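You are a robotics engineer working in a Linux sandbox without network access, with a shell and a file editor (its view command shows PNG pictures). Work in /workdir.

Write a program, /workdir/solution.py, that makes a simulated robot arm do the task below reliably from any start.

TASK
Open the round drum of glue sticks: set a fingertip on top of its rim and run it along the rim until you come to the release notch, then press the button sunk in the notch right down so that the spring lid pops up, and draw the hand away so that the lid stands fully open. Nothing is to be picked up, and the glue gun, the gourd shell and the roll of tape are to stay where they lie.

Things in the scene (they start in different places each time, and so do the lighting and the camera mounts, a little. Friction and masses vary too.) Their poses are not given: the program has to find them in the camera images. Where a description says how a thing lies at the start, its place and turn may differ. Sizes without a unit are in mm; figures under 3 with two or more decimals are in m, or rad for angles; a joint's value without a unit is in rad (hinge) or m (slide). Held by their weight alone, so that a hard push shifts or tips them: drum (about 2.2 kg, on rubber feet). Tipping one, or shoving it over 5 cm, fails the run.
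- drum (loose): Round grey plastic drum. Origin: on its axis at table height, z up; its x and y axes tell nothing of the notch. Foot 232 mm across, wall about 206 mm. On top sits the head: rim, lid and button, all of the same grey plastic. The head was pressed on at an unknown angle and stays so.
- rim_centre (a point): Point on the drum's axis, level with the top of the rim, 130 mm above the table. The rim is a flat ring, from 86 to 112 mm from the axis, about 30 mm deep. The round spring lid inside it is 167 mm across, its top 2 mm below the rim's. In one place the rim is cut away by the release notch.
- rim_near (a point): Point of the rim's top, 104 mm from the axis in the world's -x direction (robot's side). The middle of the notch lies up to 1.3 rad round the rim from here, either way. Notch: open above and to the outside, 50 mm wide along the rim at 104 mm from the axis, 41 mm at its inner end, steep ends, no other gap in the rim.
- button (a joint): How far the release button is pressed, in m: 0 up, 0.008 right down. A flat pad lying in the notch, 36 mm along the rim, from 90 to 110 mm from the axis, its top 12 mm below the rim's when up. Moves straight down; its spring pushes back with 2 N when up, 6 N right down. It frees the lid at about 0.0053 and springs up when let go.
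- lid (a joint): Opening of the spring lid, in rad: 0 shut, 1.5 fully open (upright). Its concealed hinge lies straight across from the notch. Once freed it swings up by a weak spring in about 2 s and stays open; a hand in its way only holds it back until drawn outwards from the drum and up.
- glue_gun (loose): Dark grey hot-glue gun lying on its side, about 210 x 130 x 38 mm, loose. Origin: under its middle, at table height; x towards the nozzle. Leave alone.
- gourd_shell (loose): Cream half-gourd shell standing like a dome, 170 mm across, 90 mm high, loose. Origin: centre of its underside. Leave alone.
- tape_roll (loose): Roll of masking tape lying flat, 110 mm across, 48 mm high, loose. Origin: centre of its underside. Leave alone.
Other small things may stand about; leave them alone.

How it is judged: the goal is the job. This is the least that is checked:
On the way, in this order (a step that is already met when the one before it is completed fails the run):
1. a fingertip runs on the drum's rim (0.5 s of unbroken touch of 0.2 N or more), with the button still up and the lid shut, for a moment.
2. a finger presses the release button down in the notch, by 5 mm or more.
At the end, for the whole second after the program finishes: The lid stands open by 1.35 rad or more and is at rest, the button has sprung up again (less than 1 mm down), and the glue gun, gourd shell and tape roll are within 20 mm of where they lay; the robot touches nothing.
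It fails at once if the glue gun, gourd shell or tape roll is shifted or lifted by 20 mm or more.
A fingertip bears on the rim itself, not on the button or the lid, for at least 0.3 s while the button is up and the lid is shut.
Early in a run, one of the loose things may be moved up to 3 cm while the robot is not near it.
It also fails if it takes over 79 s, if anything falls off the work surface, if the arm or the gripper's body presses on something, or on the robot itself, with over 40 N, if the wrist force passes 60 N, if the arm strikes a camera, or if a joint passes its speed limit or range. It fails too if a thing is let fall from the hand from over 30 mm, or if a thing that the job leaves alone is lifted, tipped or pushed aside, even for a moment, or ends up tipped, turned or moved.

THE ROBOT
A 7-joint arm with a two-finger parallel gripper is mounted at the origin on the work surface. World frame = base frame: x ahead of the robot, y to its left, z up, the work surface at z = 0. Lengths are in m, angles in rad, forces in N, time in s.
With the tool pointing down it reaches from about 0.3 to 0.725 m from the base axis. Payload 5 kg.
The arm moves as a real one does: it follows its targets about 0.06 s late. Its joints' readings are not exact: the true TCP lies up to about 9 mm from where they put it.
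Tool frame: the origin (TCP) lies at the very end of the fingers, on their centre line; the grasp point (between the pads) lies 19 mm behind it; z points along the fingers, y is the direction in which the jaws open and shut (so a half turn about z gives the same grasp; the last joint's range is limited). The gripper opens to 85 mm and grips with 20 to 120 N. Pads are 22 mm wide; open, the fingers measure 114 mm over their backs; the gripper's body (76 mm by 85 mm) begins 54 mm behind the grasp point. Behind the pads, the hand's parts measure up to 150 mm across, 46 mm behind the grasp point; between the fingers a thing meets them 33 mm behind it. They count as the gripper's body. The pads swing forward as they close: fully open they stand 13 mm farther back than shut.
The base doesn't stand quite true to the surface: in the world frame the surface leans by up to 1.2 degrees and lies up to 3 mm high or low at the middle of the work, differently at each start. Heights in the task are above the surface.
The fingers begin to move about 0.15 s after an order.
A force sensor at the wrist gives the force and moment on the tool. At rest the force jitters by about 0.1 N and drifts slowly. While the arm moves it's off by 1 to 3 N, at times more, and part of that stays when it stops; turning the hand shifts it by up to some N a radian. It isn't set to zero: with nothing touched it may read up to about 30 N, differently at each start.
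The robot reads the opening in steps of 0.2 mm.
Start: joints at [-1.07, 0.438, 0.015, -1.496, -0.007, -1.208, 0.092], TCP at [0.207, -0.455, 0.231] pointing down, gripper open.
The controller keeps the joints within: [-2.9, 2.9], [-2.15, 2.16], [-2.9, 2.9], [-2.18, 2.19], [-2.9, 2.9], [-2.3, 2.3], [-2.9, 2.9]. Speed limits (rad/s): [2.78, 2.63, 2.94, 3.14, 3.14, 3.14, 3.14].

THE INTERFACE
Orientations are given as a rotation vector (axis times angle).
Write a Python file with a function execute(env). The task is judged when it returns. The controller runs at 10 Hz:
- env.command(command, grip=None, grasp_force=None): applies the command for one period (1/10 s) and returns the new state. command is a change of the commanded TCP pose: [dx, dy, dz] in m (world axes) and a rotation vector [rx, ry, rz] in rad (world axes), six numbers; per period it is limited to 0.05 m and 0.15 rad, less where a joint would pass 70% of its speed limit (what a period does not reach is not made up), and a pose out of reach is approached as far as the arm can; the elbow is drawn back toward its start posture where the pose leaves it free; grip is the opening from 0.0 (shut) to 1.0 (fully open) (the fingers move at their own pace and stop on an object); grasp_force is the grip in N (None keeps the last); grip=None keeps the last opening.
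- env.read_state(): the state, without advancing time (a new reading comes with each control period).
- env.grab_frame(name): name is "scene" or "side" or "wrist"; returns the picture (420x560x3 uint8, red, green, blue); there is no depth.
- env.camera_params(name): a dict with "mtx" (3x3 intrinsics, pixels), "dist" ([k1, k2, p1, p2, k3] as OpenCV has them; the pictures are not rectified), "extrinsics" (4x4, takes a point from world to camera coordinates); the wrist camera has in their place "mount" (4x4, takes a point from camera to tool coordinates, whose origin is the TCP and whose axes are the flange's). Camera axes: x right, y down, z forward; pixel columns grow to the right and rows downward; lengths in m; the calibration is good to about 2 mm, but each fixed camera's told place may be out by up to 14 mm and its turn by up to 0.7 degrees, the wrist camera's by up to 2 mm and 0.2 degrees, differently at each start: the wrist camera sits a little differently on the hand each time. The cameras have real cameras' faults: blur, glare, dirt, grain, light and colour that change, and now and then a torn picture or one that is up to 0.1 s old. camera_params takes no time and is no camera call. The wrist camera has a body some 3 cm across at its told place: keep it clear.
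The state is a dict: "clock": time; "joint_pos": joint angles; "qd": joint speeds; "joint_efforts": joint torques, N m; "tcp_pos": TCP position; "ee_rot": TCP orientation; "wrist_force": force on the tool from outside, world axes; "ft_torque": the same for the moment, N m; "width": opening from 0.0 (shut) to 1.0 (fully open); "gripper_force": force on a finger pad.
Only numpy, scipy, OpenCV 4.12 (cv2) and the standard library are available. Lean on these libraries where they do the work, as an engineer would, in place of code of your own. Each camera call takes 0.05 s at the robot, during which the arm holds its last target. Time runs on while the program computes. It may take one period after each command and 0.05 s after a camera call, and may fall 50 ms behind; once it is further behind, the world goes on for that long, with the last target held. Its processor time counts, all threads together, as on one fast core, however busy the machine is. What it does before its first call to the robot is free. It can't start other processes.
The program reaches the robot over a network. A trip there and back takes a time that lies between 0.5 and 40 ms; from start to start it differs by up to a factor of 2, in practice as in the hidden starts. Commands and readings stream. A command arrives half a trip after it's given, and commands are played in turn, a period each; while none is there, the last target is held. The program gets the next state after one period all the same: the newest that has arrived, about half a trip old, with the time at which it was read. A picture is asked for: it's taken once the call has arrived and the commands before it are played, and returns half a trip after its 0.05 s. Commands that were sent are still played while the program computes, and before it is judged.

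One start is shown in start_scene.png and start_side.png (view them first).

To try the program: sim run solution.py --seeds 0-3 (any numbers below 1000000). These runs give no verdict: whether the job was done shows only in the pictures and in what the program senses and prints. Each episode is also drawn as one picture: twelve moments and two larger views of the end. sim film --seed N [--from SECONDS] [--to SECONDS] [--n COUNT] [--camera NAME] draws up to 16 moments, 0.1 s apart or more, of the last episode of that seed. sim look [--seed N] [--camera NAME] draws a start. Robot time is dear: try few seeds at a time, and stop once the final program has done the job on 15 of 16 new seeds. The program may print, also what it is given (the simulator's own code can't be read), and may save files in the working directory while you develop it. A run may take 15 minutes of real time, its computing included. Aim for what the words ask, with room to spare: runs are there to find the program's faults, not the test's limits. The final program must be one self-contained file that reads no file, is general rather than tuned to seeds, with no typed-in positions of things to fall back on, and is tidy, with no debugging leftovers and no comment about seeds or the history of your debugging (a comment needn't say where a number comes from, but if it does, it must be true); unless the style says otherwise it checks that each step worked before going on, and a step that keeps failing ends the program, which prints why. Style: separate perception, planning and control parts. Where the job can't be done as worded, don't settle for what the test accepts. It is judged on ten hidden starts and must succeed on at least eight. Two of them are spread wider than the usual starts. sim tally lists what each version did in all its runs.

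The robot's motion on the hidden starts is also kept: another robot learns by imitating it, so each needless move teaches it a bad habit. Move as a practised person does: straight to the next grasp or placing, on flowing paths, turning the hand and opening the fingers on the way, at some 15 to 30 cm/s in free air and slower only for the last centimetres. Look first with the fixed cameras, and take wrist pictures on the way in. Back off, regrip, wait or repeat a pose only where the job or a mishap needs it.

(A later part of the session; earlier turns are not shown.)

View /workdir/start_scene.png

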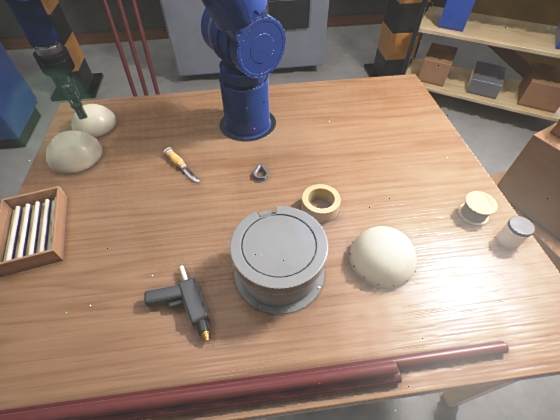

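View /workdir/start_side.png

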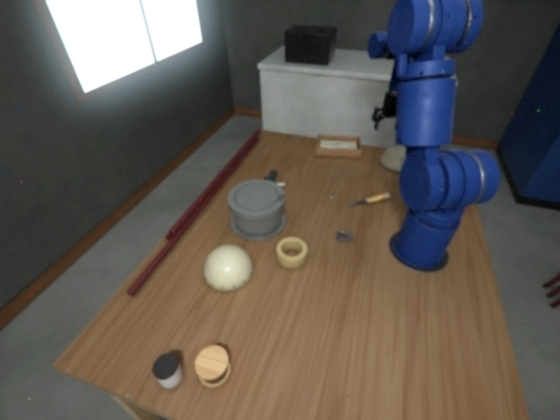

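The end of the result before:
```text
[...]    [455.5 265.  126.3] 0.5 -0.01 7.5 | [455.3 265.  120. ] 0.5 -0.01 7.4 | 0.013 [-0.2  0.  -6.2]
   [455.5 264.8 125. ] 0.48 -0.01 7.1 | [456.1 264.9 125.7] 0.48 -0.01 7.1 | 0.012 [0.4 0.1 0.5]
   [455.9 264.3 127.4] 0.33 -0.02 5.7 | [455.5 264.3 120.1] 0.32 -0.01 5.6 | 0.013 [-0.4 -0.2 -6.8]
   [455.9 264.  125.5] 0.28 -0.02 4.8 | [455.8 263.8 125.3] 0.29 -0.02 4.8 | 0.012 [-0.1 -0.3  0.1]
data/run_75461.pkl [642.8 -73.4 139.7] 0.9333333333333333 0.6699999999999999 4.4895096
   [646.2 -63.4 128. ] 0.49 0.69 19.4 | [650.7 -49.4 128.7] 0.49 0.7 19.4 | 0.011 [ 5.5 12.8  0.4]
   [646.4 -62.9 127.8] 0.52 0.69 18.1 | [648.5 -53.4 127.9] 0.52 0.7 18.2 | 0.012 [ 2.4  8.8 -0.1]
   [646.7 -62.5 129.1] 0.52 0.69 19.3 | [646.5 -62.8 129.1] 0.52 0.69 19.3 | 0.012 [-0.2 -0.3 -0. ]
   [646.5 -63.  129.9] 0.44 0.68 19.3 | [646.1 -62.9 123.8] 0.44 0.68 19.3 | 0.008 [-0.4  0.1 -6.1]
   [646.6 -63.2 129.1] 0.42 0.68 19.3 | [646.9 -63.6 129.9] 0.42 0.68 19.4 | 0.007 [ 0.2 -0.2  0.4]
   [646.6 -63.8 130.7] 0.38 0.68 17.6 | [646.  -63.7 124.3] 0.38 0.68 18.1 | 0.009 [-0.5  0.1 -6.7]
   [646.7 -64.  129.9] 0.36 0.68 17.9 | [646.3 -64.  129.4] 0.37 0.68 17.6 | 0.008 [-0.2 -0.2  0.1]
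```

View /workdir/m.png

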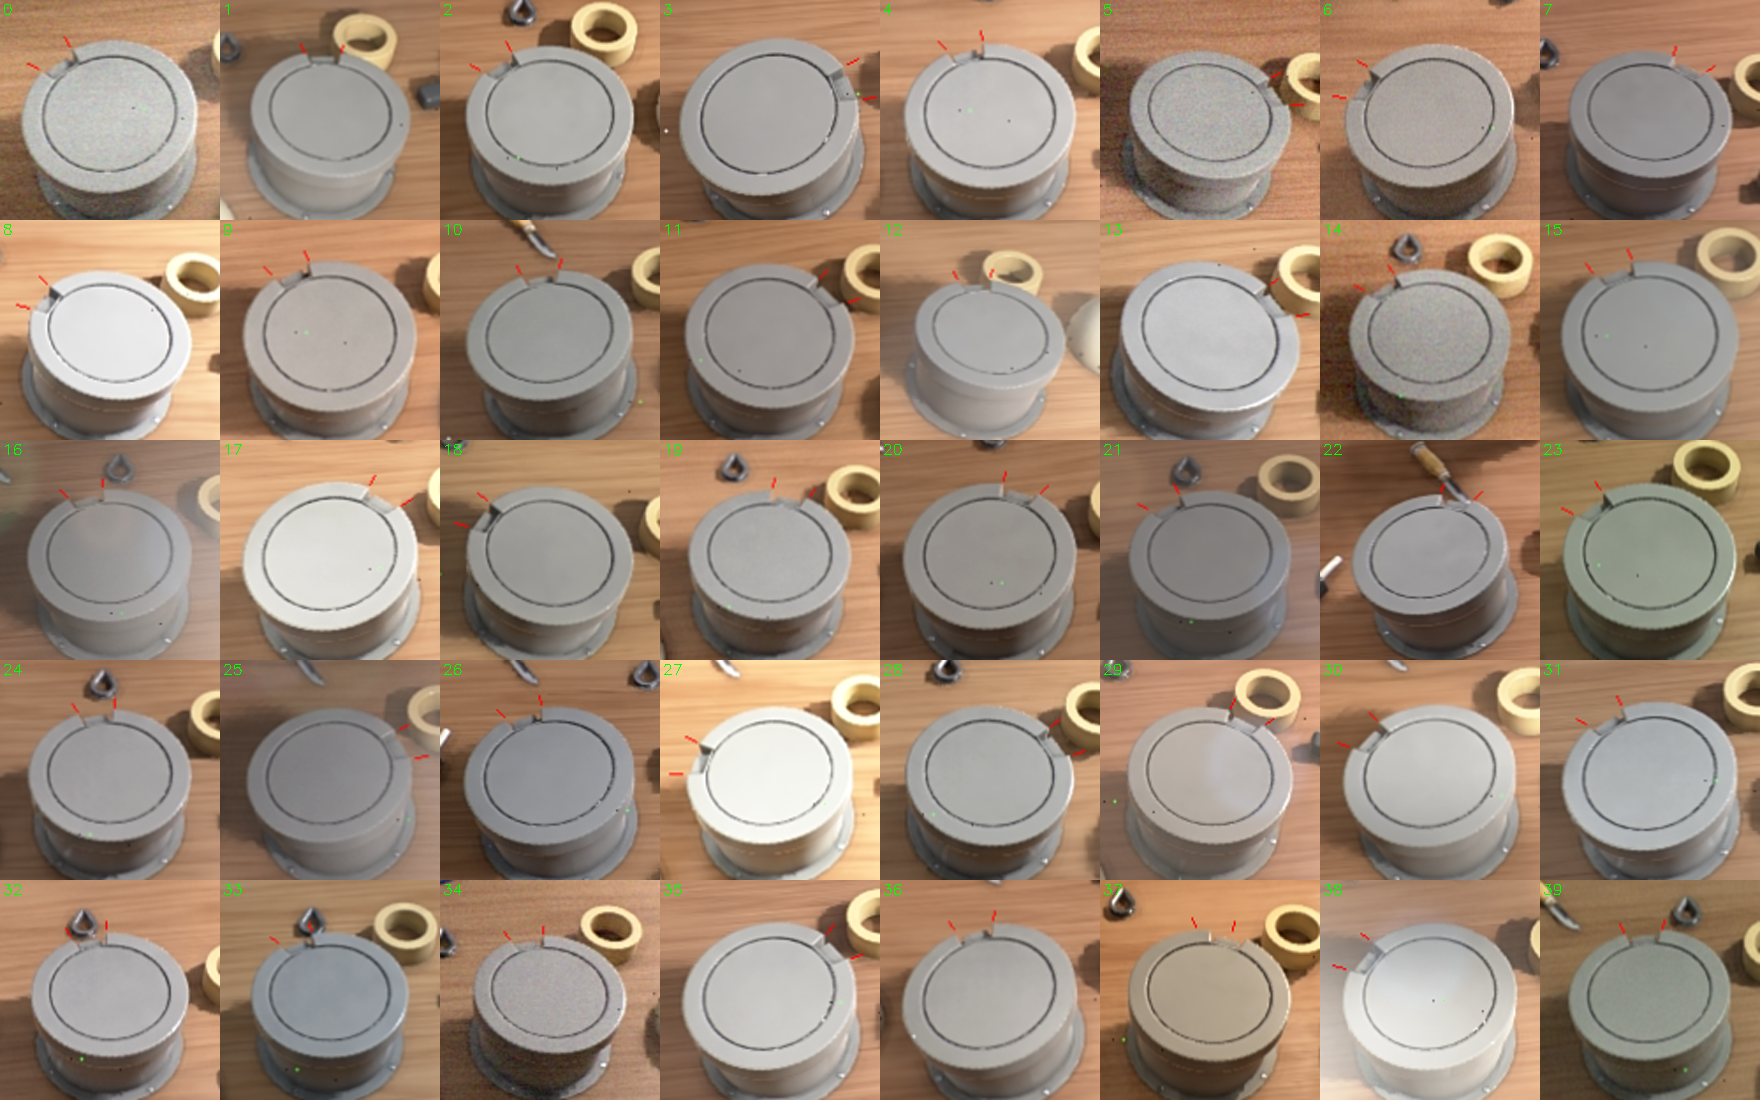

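```bash
cd /workdir; cat > part2.py <<'E'


def drum_in_fixed_view(view):
    """The drum, and how clear its notch is, searched for over the whole table; or None."""
    middle, reach = np.array([0.57, 0.0, RIM_HEIGHT]), (0.27, 0.45)
    centre, share = max((fit_gap(view, c) for c in gap_candidates(view, middle, reach, 3)),
                        key=lambda fit: fit[1])
    if share < 0.55:
        return None
    notch, clarity = find_notch(view, centre, np.pi, NOTCH_SPREAD + 0.15)
    # From afar the rim's known height is better than the one that its size gives.
    ray = centre - view.eye
    return Drum(view.eye + ray * (RIM_HEIGHT - view.eye[2]) / ray[2], notch), clarity


def drum_in_wrist_view(view, expected):
    """The drum, and how clear its notch is, searched for near where it's expected; or None."""
    candidates = gap_candidates(view, expected.centre, (0.07, 0.07), 2)
    centre, share = max((fit_gap(view, c) for c in candidates), key=lambda fit: fit[1])
    if share < 0.22 or abs(centre[2] - RIM_HEIGHT) > 0.025:
        return None
    notch, clarity = find_notch(view, centre, np.pi, NOTCH_SPREAD + 0.15)
    return Drum(centre, notch), clarity
E
cat part1.py part2.py > probe2.py; cat >> probe2.py <<'E'

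def execute(env):
    np.set_printoptions(precision=1,suppress=True,linewidth=200)
    drum,q=drum_in_fixed_view(View.fixed(env.grab_frame('scene'),env.camera_params('scene')))
    st=env.read_state();p0=st['tcp_pos'].copy();R0=Rotation.from_rotvec(st['ee_rot'])
    c=drum.centre;phi=drum.notch
    d=phi-np.pi;az=np.arctan2(c[1],c[0]-.1)
    s=1 if az+np.pi/2-d<2.3 else -1
    yaw=d-s*np.pi/2
    goal=c+.102*outward(phi-s*.75)+[0,0,.06]
    y0=np.arctan2(*R0.as_matrix()[1::-1,0])
    pol0=np.array([np.hypot(*p0[:2]),np.arctan2(p0[1],p0[0]),p0[2],y0]);pol1=np.array([np.hypot(*goal[:2]),np.arctan2(goal[1],goal[0]),goal[2],yaw])
    cur=p0;cy=y0;N=30
    for n in range(1,N+1):
        t=n/N;q=pol0+(pol1-pol0)*(3*t*t-2*t**3)
        nx=np.array([q[0]*np.cos(q[1]),q[0]*np.sin(q[1]),q[2]])
        st=env.command([*(nx-cur),0,0,q[3]-cy],grip=0.0);cur=nx;cy=q[3]
    st=env.command([0]*6)
    M=np.eye(4);M[:3,:3]=Rotation.from_rotvec(st['ee_rot']).as_matrix();M[:3,3]=st['tcp_pos']
    drum,q=drum_in_wrist_view(View.wrist(env.grab_frame('wrist'),env.camera_params('wrist'),M),drum)
    c=drum.centre;phi=drum.notch;print(c*1000,phi-np.pi,q)
    f0=np.zeros(3)
    def go(p,tag=''):
        nonlocal cur,st
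        st=env.command([*(p-cur),0,0,0]);cur=p.copy()
        r=st['tcp_pos']-c
        b=((np.arctan2(r[1],r[0])-phi+np.pi)%(2*np.pi)-np.pi)*s*102
        if tag:print(tag,'%.2f r %.1f b %.1f z %.2f cz %.2f'%(st['clock'],np.hypot(*r[:2])*1000,b,r[2]*1000,(cur[2]-c[2])*1000),st['wrist_force']-f0)
        return st['wrist_force'][2]-f0[2]
    g=c+.102*outward(phi-s*.75)+[0,0,.012];a=cur.copy()
    for n in range(1,9):
        t=n/8;go(a+(g-a)*(3*t*t-2*t**3))
    go(cur-[0,0,.001]);f0=st['wrist_force'].copy()
    for n in range(30):
        f=go(cur-[0,0,.001],'down')
        if f>3:break
    for n in range(3):f=go(cur,'hold')
    zr=st['tcp_pos'][2]
    for n in range(1,25):
        b=phi-s*.75*(1-n/24)
        p=c+.102*outward(b);p[2]=cur[2]+np.clip((f-6)*.00005,-.001,.001)
        f=go(p,'slide')
    for n in range(40):
        f=go(cur-[0,0,.001],'press')
        if f>11:break
    for n in range(3):f=go(cur,'hold')
    a=cur.copy()
    for n in range(1,13):
        t=n/12;w=3*t*t-2*t**3
        go(a+.07*outward(phi)*w+[0,0,.11*w],'away')
    for n in range(5):
        for k in('scene','side','wrist'):env.grab_frame(k)
        for k in range(4):go(cur)
E
cat probe2.py rec.py > dev.py; sim run dev.py --seeds 2
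```

```text
seed 2: ran (15.2 s)
  peaks (forces smoothed over 0.04 s; joint_speed as a share of its limit): {'wrist_N': 30.96, 'joint_speed': 0.21}
  printed:
    [570.8  47.3 125.7] 0.6299999999999999 8.568519
    down 4.22 r 102.1 b -76.1 z 11.26 cz 10.00 [0.  0.2 0.1]
    down 4.33 r 102.0 b -76.1 z 10.67 cz 9.00 [0.4 0.1 0. ]
    down 4.42 r 102.2 b -76.0 z 9.41 cz 8.00 [0.1 0.3 0.2]
    down 4.53 r 102.5 b -75.9 z 8.00 cz 7.00 [-0.2  0.6  0.2]
    down 4.62 r 102.6 b -75.9 z 6.80 cz 6.00 [0.  0.3 0.1]
    down 4.72 r 102.7 b -75.9 z 5.78 cz 5.00 [0.3 0.2 0.1]
    down 4.83 r 102.7 b -75.9 z 4.81 cz 4.00 [ 0.3  0.5 -0.3]
    down 4.92 r 102.7 b -75.9 z 3.82 cz 3.00 [-0.   0.1 -0.1]
    down 5.03 r 102.7 b -75.9 z 2.81 cz 2.00 [ 0.1  0.3 -0.4]
    down 5.12 r 102.7 b -75.9 z 1.81 cz 1.00 [ 0.1  0.1 -0.4]
    down 5.22 r 102.7 b -75.9 z 1.02 cz 0.00 [-3.1  2.9 25. ]
    hold 5.33 r 102.6 b -75.9 z 0.94 cz 0.00 [-7.2  2.6 30.2]
    hold 5.42 r 102.7 b -75.9 z 1.00 cz 0.00 [-5.2  2.7 25.5]
    hold 5.53 r 102.6 b -75.9 z 1.00 cz 0.00 [-6.   2.3 25.7]
    slide 5.62 r 102.6 b -75.8 z 1.02 cz 0.99 [-5.1  6.6 23.8]
    slide 5.72 r 102.7 b -75.6 z 1.10 cz 1.88 [-0.2 11.7 17.7]
    slide 5.83 r 102.7 b -74.7 z 1.17 cz 2.46 [ 0.  12.3 12.3]
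    slide 5.92 r 102.4 b -71.1 z 1.31 cz 2.78 [-0.7  2.   2.1]
    slide 6.03 r 102.0 b -65.8 z 1.59 cz 2.58 [-0.   0.5  0. ]
    slide 6.12 r 102.0 b -61.1 z 1.70 cz 2.28 [-0.1  0.3 -0.1]
    slide 6.22 r 102.1 b -56.9 z 1.77 cz 1.98 [-0.   0.3 -0.2]
    slide 6.33 r 102.4 b -53.2 z 1.84 cz 1.67 [ 0.2  0.1 -0.5]
    slide 6.42 r 102.4 b -49.8 z 2.13 cz 1.35 [-0.2  0.3 -0.5]
    slide 6.53 r 101.5 b -46.5 z 2.86 cz 1.02 [-0.2 -0.2 -0.6]
    slide 6.62 r 101.3 b -43.3 z 2.85 cz 0.69 [-0.5  0.1 -0.2]
    slide 6.72 r 101.6 b -40.1 z 1.87 cz 0.38 [ 0.2  0.8 -0.8]
    slide 6.83 r 101.8 b -36.9 z 0.95 cz 0.05 [0.3 0.4 0.1]
    slide 6.92 r 101.5 b -34.9 z 0.48 cz -0.25 [-13.2  12.8  24.2]
    slide 7.03 r 100.7 b -32.5 z 0.56 cz 0.66 [-8.3  8.5 14. ]
    slide 7.12 r 99.7 b -28.1 z 1.26 cz 1.06 [ 0.2  0.5 -0.1]
    slide 7.22 r 100.8 b -23.9 z 1.67 cz 0.76 [-0.5  0.3 -0.2]
    slide 7.33 r 101.4 b -20.6 z 1.27 cz 0.45 [-0.7  0.4 -0.3]
    slide 7.42 r 101.7 b -17.7 z 0.73 cz 0.13 [-0.3  0.1 -0.4]
    slide 7.53 r 101.8 b -14.8 z 0.44 cz -0.19 [-2.2  5.2  5.7]
    slide 7.62 r 101.8 b -11.9 z 0.36 cz -0.20 [-3.3  5.6  6.8]
    slide 7.72 r 101.8 b -8.6 z 0.36 cz -0.16 [-1.9  2.9  2.7]
    slide 7.83 r 101.8 b -5.1 z 0.33 cz -0.33 [-0.9  0.7  0.5]
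    slide 7.92 r 102.1 b -1.7 z 0.10 cz -0.60 [-0.4  0.1 -0.2]
    press 8.03 r 102.3 b 1.1 z -0.40 cz -1.60 [ 0.3 -0.1  0.1]
    press 8.12 r 102.7 b 1.1 z -1.26 cz -2.60 [-0.1  0.5  0.2]
    press 8.22 r 102.9 b 1.0 z -1.69 cz -3.60 [-0.3  0.3 -0.1]
    press 8.32 r 103.0 b 1.0 z -2.29 cz -4.60 [-0.8  0.4 -0.3]
    press 8.43 r 101.7 b 2.0 z -3.09 cz -5.60 [ 0.4  0.1 -0.1]
    press 8.53 r 102.5 b 2.5 z -4.39 cz -6.60 [ 0.2 -0.  -0.3]
    press 8.62 r 103.0 b 1.9 z -5.92 cz -7.60 [-0.3 -0.1 -0.4]
    press 8.72 r 102.6 b 1.2 z -7.10 cz -8.60 [ 0.2  0.1 -0.8]
    press 8.82 r 102.1 b 0.8 z -8.18 cz -9.60 [ 0.1 -0.2 -0.3]
    press 8.93 r 101.8 b 0.2 z -9.32 cz -10.60 [ 0.1  0.2 -0.4]
    press 9.03 r 102.1 b 0.4 z -10.33 cz -11.60 [-0.2  0.1 -0.2]
    press 9.12 r 102.5 b 0.7 z -11.29 cz -12.60 [-0.1 -0.1  0.1]
    press 9.22 r 102.5 b 0.7 z -12.24 cz -13.60 [-1.1 -1.1  4.1]
    press 9.32 r 102.5 b 0.7 z -13.04 cz -14.60 [-2.9 -1.4 10.5]
    press 9.43 r 102.6 b 0.8 z -13.78 cz -15.60 [-4.7 -0.7 16.7]
    hold 9.53 r 102.7 b 0.9 z -14.42 cz -15.60 [-5.3 -1.4 18.9]
    hold 9.62 r 102.7 b 0.9 z -14.49 cz -15.60 [-5.1 -1.2 19.6]
    hold 9.72 r 102.7 b 0.9 z -14.48 cz -15.60 [-4.7 -1.4 18.8]
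    away 9.82 r 102.8 b 0.9 z -14.49 cz -13.44 [-3.7 -1.6 14. ]
    away 9.93 r 103.4 b 0.7 z -14.54 cz -7.46 [ 1.3 -0.7  3.8]
    away 10.03 r 106.7 b -0.7 z -11.21 cz 1.58 [-0.   1.3 -0.3]
    away 10.12 r 113.7 b -2.4 z -0.46 cz 12.92 [ 0.1  0.1 -1. ]
    away 10.22 r 121.1 b -1.2 z 15.03 cz 25.77 [-0.2 -0.2 -0.2]
    away 10.32 r 129.8 b 0.1 z 30.74 cz 39.40 [ 0.5 -0.4 -0.8]
    away 10.43 r 139.0 b 0.6 z 45.02 cz 53.02 [-0.3 -0.  -0.4]
    away 10.53 r 148.0 b 0.4 z 58.21 cz 65.88 [ 0.   0.6 -0.4]
    away 10.62 r 156.8 b 0.0 z 70.03 cz 77.21 [ 0.2  0.4 -0.6]
    away 10.72 r 164.8 b -0.4 z 79.96 cz 86.25 [-0.3  0.8 -0.3]
    away 10.82 r 170.6 b -0.7 z 87.75 cz 92.23 [-0.8 -0.3 -0.2]
    away 10.93 r 172.5 b -0.1 z 93.50 cz 94.40 [-0.1 -0.3  0.3]
    key 93530
seed 2 drawn, picture: /workdir/pics/film_6_2.png
1 run
```

```bash
cd /workdir; sim film --seed 2 --from 8.6 --to 9.8 --n 6 --camera wrist; python3 - <<'E'
import pickle,numpy as np
np.set_printoptions(precision=3,suppress=True,linewidth=200)
d=pickle.load(open('/workdir/data/run_93530.pkl','rb'))
for e in d['log']:
    st=e[1]
    if 4.9<st['clock']<10.2:print(round(st['clock'],2),st['tcp_pos']*1000,st['wrist_force'],st['ft_torque'],round(st['width'],3),round(st['gripper_force'],1),st['joint_efforts'][[1,3,5]],st['qd'][[1,3,5]])
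E
```

View /workdir/pics/film_6_2.png

```text
picture: /workdir/pics/part_0_2.png
4.92 [468.826  58.987 129.525] [-0.047 -2.065 -7.137] [ 0.074 -0.086  0.031] 0.0 0.0 [-14.164  20.623   5.   ] [ 0.024 -0.     0.025]
5.03 [468.824  58.991 128.513] [ 0.129 -1.858 -7.39 ] [ 0.069 -0.093  0.013] 0.0 0.0 [-14.459  22.378   5.012] [0.024 0.001 0.025]
5.12 [468.844  58.993 127.513] [ 0.065 -2.131 -7.41 ] [ 0.059 -0.071  0.022] 0.0 0.0 [-14.657  23.971   5.053] [0.022 0.    0.024]
5.22 [468.812  58.962 126.722] [-3.133  0.698 17.98 ] [0.627 0.495 0.022] 0.0 12.6 [-10.183  24.972   5.856] [0.015 0.003 0.011]
5.33 [468.887  58.981 126.644] [-7.209  0.427 23.154] [0.55  1.291 0.017] 0.0 15.1 [-5.037 22.723  6.737] [0.005 0.009 0.001]
5.42 [468.858  58.972 126.702] [-5.241  0.512 18.461] [0.562 0.87  0.015] 0.0 12.7 [-4.    23.906  6.651] [ 0.006  0.008 -0.001]
5.53 [468.874  58.982 126.702] [-5.966  0.162 18.732] [0.504 0.996 0.02 ] 0.0 12.9 [-4.871 23.975  6.518] [ 0.008  0.008 -0.   ]
5.62 [468.859  58.867 126.727] [-5.144  4.38  16.759] [1.357 0.848 0.033] 0.0 11.8 [-16.963  23.143   5.582] [0.001 0.004 0.001]
5.72 [468.762  58.704 126.803] [-0.173  9.517 10.708] [ 2.39  -0.059  0.018] -0.0 8.7 [-30.243  21.946   3.993] [0.    0.005 0.001]
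5.83 [468.671  57.819 126.878] [ 0.008 10.09   5.329] [ 2.449 -0.169  0.024] 0.0 6.0 [-37.475  22.055   2.761] [-0.001 -0.001  0.   ]
5.92 [468.684  54.154 127.017] [-0.738 -0.168 -4.924] [ 0.457 -0.091  0.016] 0.0 1.0 [-40.124  22.455   2.036] [ 0.    -0.001  0.001]
6.03 [468.848  48.887 127.293] [-0.016 -1.668 -7.001] [ 0.057 -0.089  0.025] 0.0 0.0 [-44.764  23.05    1.011] [ 0.    -0.001 -0.   ]
6.12 [468.911  44.107 127.403] [-0.128 -1.923 -7.087] [ 0.067 -0.072  0.026] 0.0 0.0 [-46.09   23.937   0.627] [-0.     0.001 -0.001]
6.22 [469.031  39.927 127.474] [-0.01  -1.901 -7.184] [ 0.06  -0.081  0.011] 0.0 0.0 [-43.749  25.972   0.467] [-0.    -0.     0.001]
6.33 [469.076  36.267 127.545] [ 0.151 -2.095 -7.474] [ 0.077 -0.081  0.017] 0.0 0.0 [-36.989  29.432   0.441] [ 0.001  0.    -0.001]
6.42 [469.494  32.867 127.832] [-0.182 -1.911 -7.523] [ 0.081 -0.082  0.025] 0.0 0.0 [-25.027  29.749   0.465] [-0.     0.021  0.   ]
6.53 [470.841  29.736 128.562] [-0.193 -2.349 -7.624] [ 0.074 -0.092  0.021] 0.0 0.0 [-7.275 27.912  0.461] [-0.001  0.022  0.   ]
6.62 [471.682  26.617 128.558] [-0.494 -2.036 -7.21 ] [ 0.065 -0.087  0.023] 0.0 0.0 [-7.072 28.205  0.5  ] [ 0.026  0.019 -0.   ]
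6.72 [472.063  23.456 127.576] [ 0.223 -1.334 -7.782] [ 0.073 -0.082  0.018] 0.0 0.0 [-14.278  28.792   0.299] [ 0.037  0.02  -0.001]
6.83 [472.668  20.324 126.651] [ 0.29  -1.795 -6.881] [ 0.072 -0.082  0.015] 0.0 0.0 [-17.227  28.757  -0.115] [0.031 0.026 0.001]
6.92 [473.515  18.523 126.18 ] [-13.255  10.626  17.183] [2.516 2.512 0.04 ] 0.0 12.0 [-11.29   28.089  -0.599] [ 0.017  0.028 -0.003]
7.03 [474.982  16.411 126.265] [-8.259  6.283  6.966] [1.768 1.647 0.059] 0.0 6.9 [-11.768  30.661  -2.727] [ 0.013  0.039 -0.015]
7.12 [477.375  12.711 126.963] [ 0.187 -1.714 -7.067] [ 0.052 -0.094  0.016] 0.0 0.0 [-13.178  28.542  -6.329] [0.017 0.049 0.001]
7.22 [477.825   8.411 127.377] [-0.545 -1.892 -7.214] [ 0.06  -0.088  0.021] 0.0 0.0 [-11.03   27.955  -4.76 ] [ 0.026  0.041 -0.028]
7.33 [478.582   5.195 126.973] [-0.693 -1.773 -7.346] [ 0.066 -0.097  0.019] 0.0 0.0 [-13.937  28.999  -5.007] [ 0.034  0.038 -0.022]
7.42 [479.532   2.453 126.434] [-0.333 -2.105 -7.435] [ 0.079 -0.086  0.003] 0.0 0.0 [-16.004  29.161  -4.966] [ 0.033  0.044 -0.019]
7.53 [480.74   -0.153 126.143] [-2.214  3.047 -1.334] [1.047 0.339 0.039] 0.0 2.8 [-14.678  28.569  -4.392] [ 0.032  0.05  -0.027]
7.62 [482.15   -2.736 126.06 ] [-3.286  3.42  -0.185] [1.18  0.514 0.055] -0.0 3.4 [-13.571  28.716  -4.106] [ 0.031  0.053 -0.021]
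7.72 [483.857  -5.518 126.069] [-1.901  0.723 -4.359] [0.655 0.227 0.024] -0.0 1.8 [-13.93   29.009  -4.522] [ 0.03   0.057 -0.022]
7.83 [485.64   -8.488 126.034] [-0.953 -1.474 -6.468] [ 0.182 -0.033  0.029] 0.0 0.3 [-14.111  28.992  -4.938] [ 0.036  0.059 -0.022]
7.92 [487.332 -11.476 125.801] [-0.377 -2.085 -7.217] [ 0.078 -0.092  0.033] 0.0 0.0 [-15.431  29.123  -5.039] [ 0.04   0.06  -0.024]
8.03 [488.82  -13.904 125.309] [ 0.25  -2.325 -6.921] [ 0.034 -0.11   0.021] 0.0 0.0 [-25.276  22.847  -4.146] [0.029 0.018 0.   ]
8.12 [488.517 -14.142 124.44 ] [-0.059 -1.641 -6.781] [ 0.052 -0.071  0.015] 0.0 0.0 [-21.44   19.842  -1.365] [ 0.011 -0.     0.001]
8.22 [488.337 -14.15  124.01 ] [-0.298 -1.89  -7.094] [ 0.083 -0.11   0.017] 0.0 0.0 [-16.493  14.412   2.365] [ 0.01 -0.    0.  ]
8.32 [488.206 -14.162 123.418] [-0.833 -1.787 -7.286] [ 0.046 -0.035  0.005] 0.0 0.0 [-15.919   7.98    5.919] [0.016 0.001 0.042]
8.43 [489.85  -14.274 122.612] [ 0.392 -2.059 -7.149] [ 0.074 -0.098  0.024] 0.0 0.0 [-17.454   0.647   4.948] [ 0.019 -0.     0.042]
8.53 [489.554 -15.109 121.32 ] [ 0.211 -2.23  -7.358] [ 0.073 -0.102  0.022] 0.0 0.0 [-18.22    3.045   5.018] [ 0.017 -0.032  0.036]
8.62 [488.721 -14.886 119.788] [-0.26  -2.314 -7.434] [ 0.066 -0.093  0.046] 0.0 0.0 [-18.421   4.612   5.061] [ 0.017 -0.021  0.034]
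8.72 [488.681 -14.127 118.607] [ 0.194 -2.079 -7.781] [ 0.062 -0.106  0.036] 0.0 0.0 [-18.217   3.764   5.031] [ 0.015 -0.011  0.029]
8.82 [488.769 -13.468 117.529] [ 0.07  -2.34  -7.357] [ 0.085 -0.093  0.033] 0.0 0.0 [-17.936   3.388   5.02 ] [ 0.017 -0.01   0.027]
8.93 [488.699 -12.879 116.388] [ 0.126 -1.967 -7.445] [ 0.074 -0.111  0.05 ] 0.0 0.0 [-18.101   3.516   5.064] [ 0.017 -0.01   0.028]
9.03 [488.6   -13.13  115.375] [-0.238 -2.096 -7.166] [ 0.071 -0.069  0.018] 0.0 0.1 [-18.246   3.419   5.008] [ 0.017 -0.01   0.025]
9.12 [488.475 -13.617 114.417] [-0.091 -2.235 -6.959] [ 0.059 -0.07   0.034] 0.0 0.1 [-18.184   3.439   5.087] [ 0.016 -0.008  0.025]
9.22 [488.46  -13.62  113.466] [-1.153 -3.307 -2.913] [-0.097  0.125  0.034] -0.0 2.1 [-17.135   2.962   5.437] [ 0.015 -0.006  0.021]
9.32 [488.47  -13.656 112.66 ] [-2.876 -3.601  3.505] [-0.129  0.367  0.024] -0.0 4.6 [-14.357   2.101   6.012] [ 0.013 -0.006  0.019]
9.43 [488.467 -13.777 111.92 ] [-4.719 -2.889  9.73 ] [0.026 0.617 0.016] -0.0 6.9 [-11.842   1.467   6.509] [ 0.013 -0.004  0.018]
9.53 [488.405 -13.914 111.286] [-5.32  -3.563 11.871] [0.001 0.645 0.012] -0.0 7.9 [-15.703   1.851   6.532] [ 0.006 -0.002  0.006]
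9.62 [488.39  -13.934 111.216] [-5.071 -3.361 12.57 ] [0.032 0.583 0.03 ] -0.0 7.8 [-13.394   2.094   6.493] [ 0.    -0.001 -0.   ]
9.72 [488.377 -13.939 111.229] [-4.733 -3.608 11.804] [-0.029  0.545  0.014] -0.0 7.5 [-12.773   2.478   6.407] [ 0.    -0.001  0.001]
9.82 [488.307 -13.986 111.214] [-3.756 -3.792  6.95 ] [-0.095  0.398  0.027] -0.0 6.6 [-46.435  -0.045   4.504] [0.002 0.001 0.001]
9.93 [487.732 -14.225 111.165] [ 1.309 -2.919 -3.19 ] [ 0.031 -0.486  0.011] -0.0 2.3 [-129.57    -1.533   -2.414] [-0.028 -0.03   0.003]
10.03 [484.189 -14.907 114.498] [-0.01  -0.911 -7.343] [ 0.075 -0.104  0.028] 0.0 0.0 [-165.322    1.8     -6.302] [-0.174 -0.058 -0.231]
10.12 [477.387 -17.491 125.245] [ 0.073 -2.06  -8.045] [ 0.104 -0.104  0.019] 0.0 0.0 [-141.702    5.062   -5.458] [-0.317 -0.053 -0.231]
```

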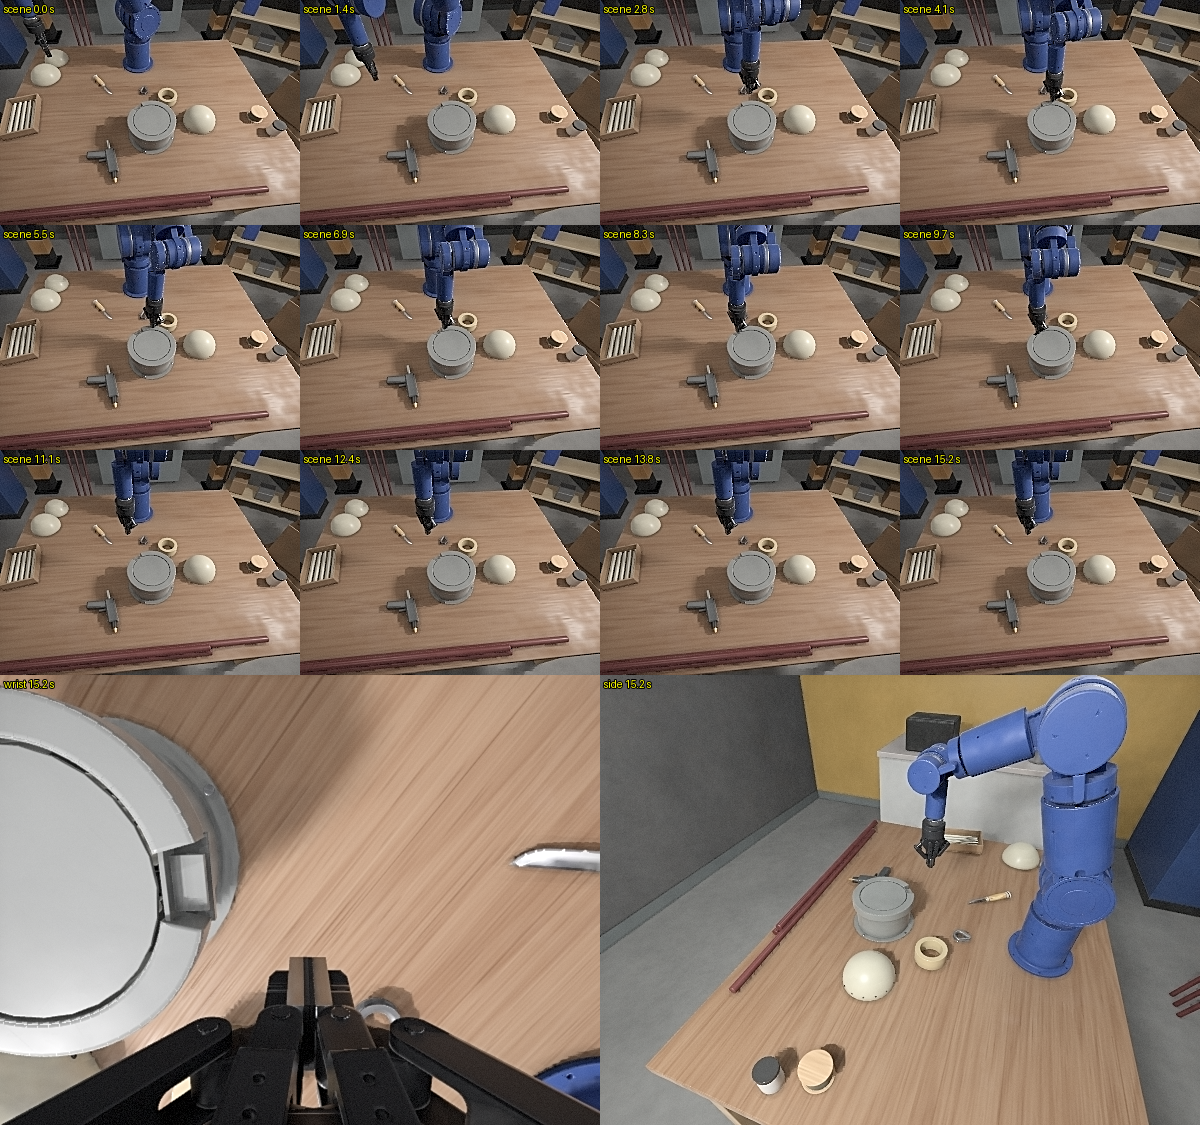

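View /workdir/pics/part_0_2.png

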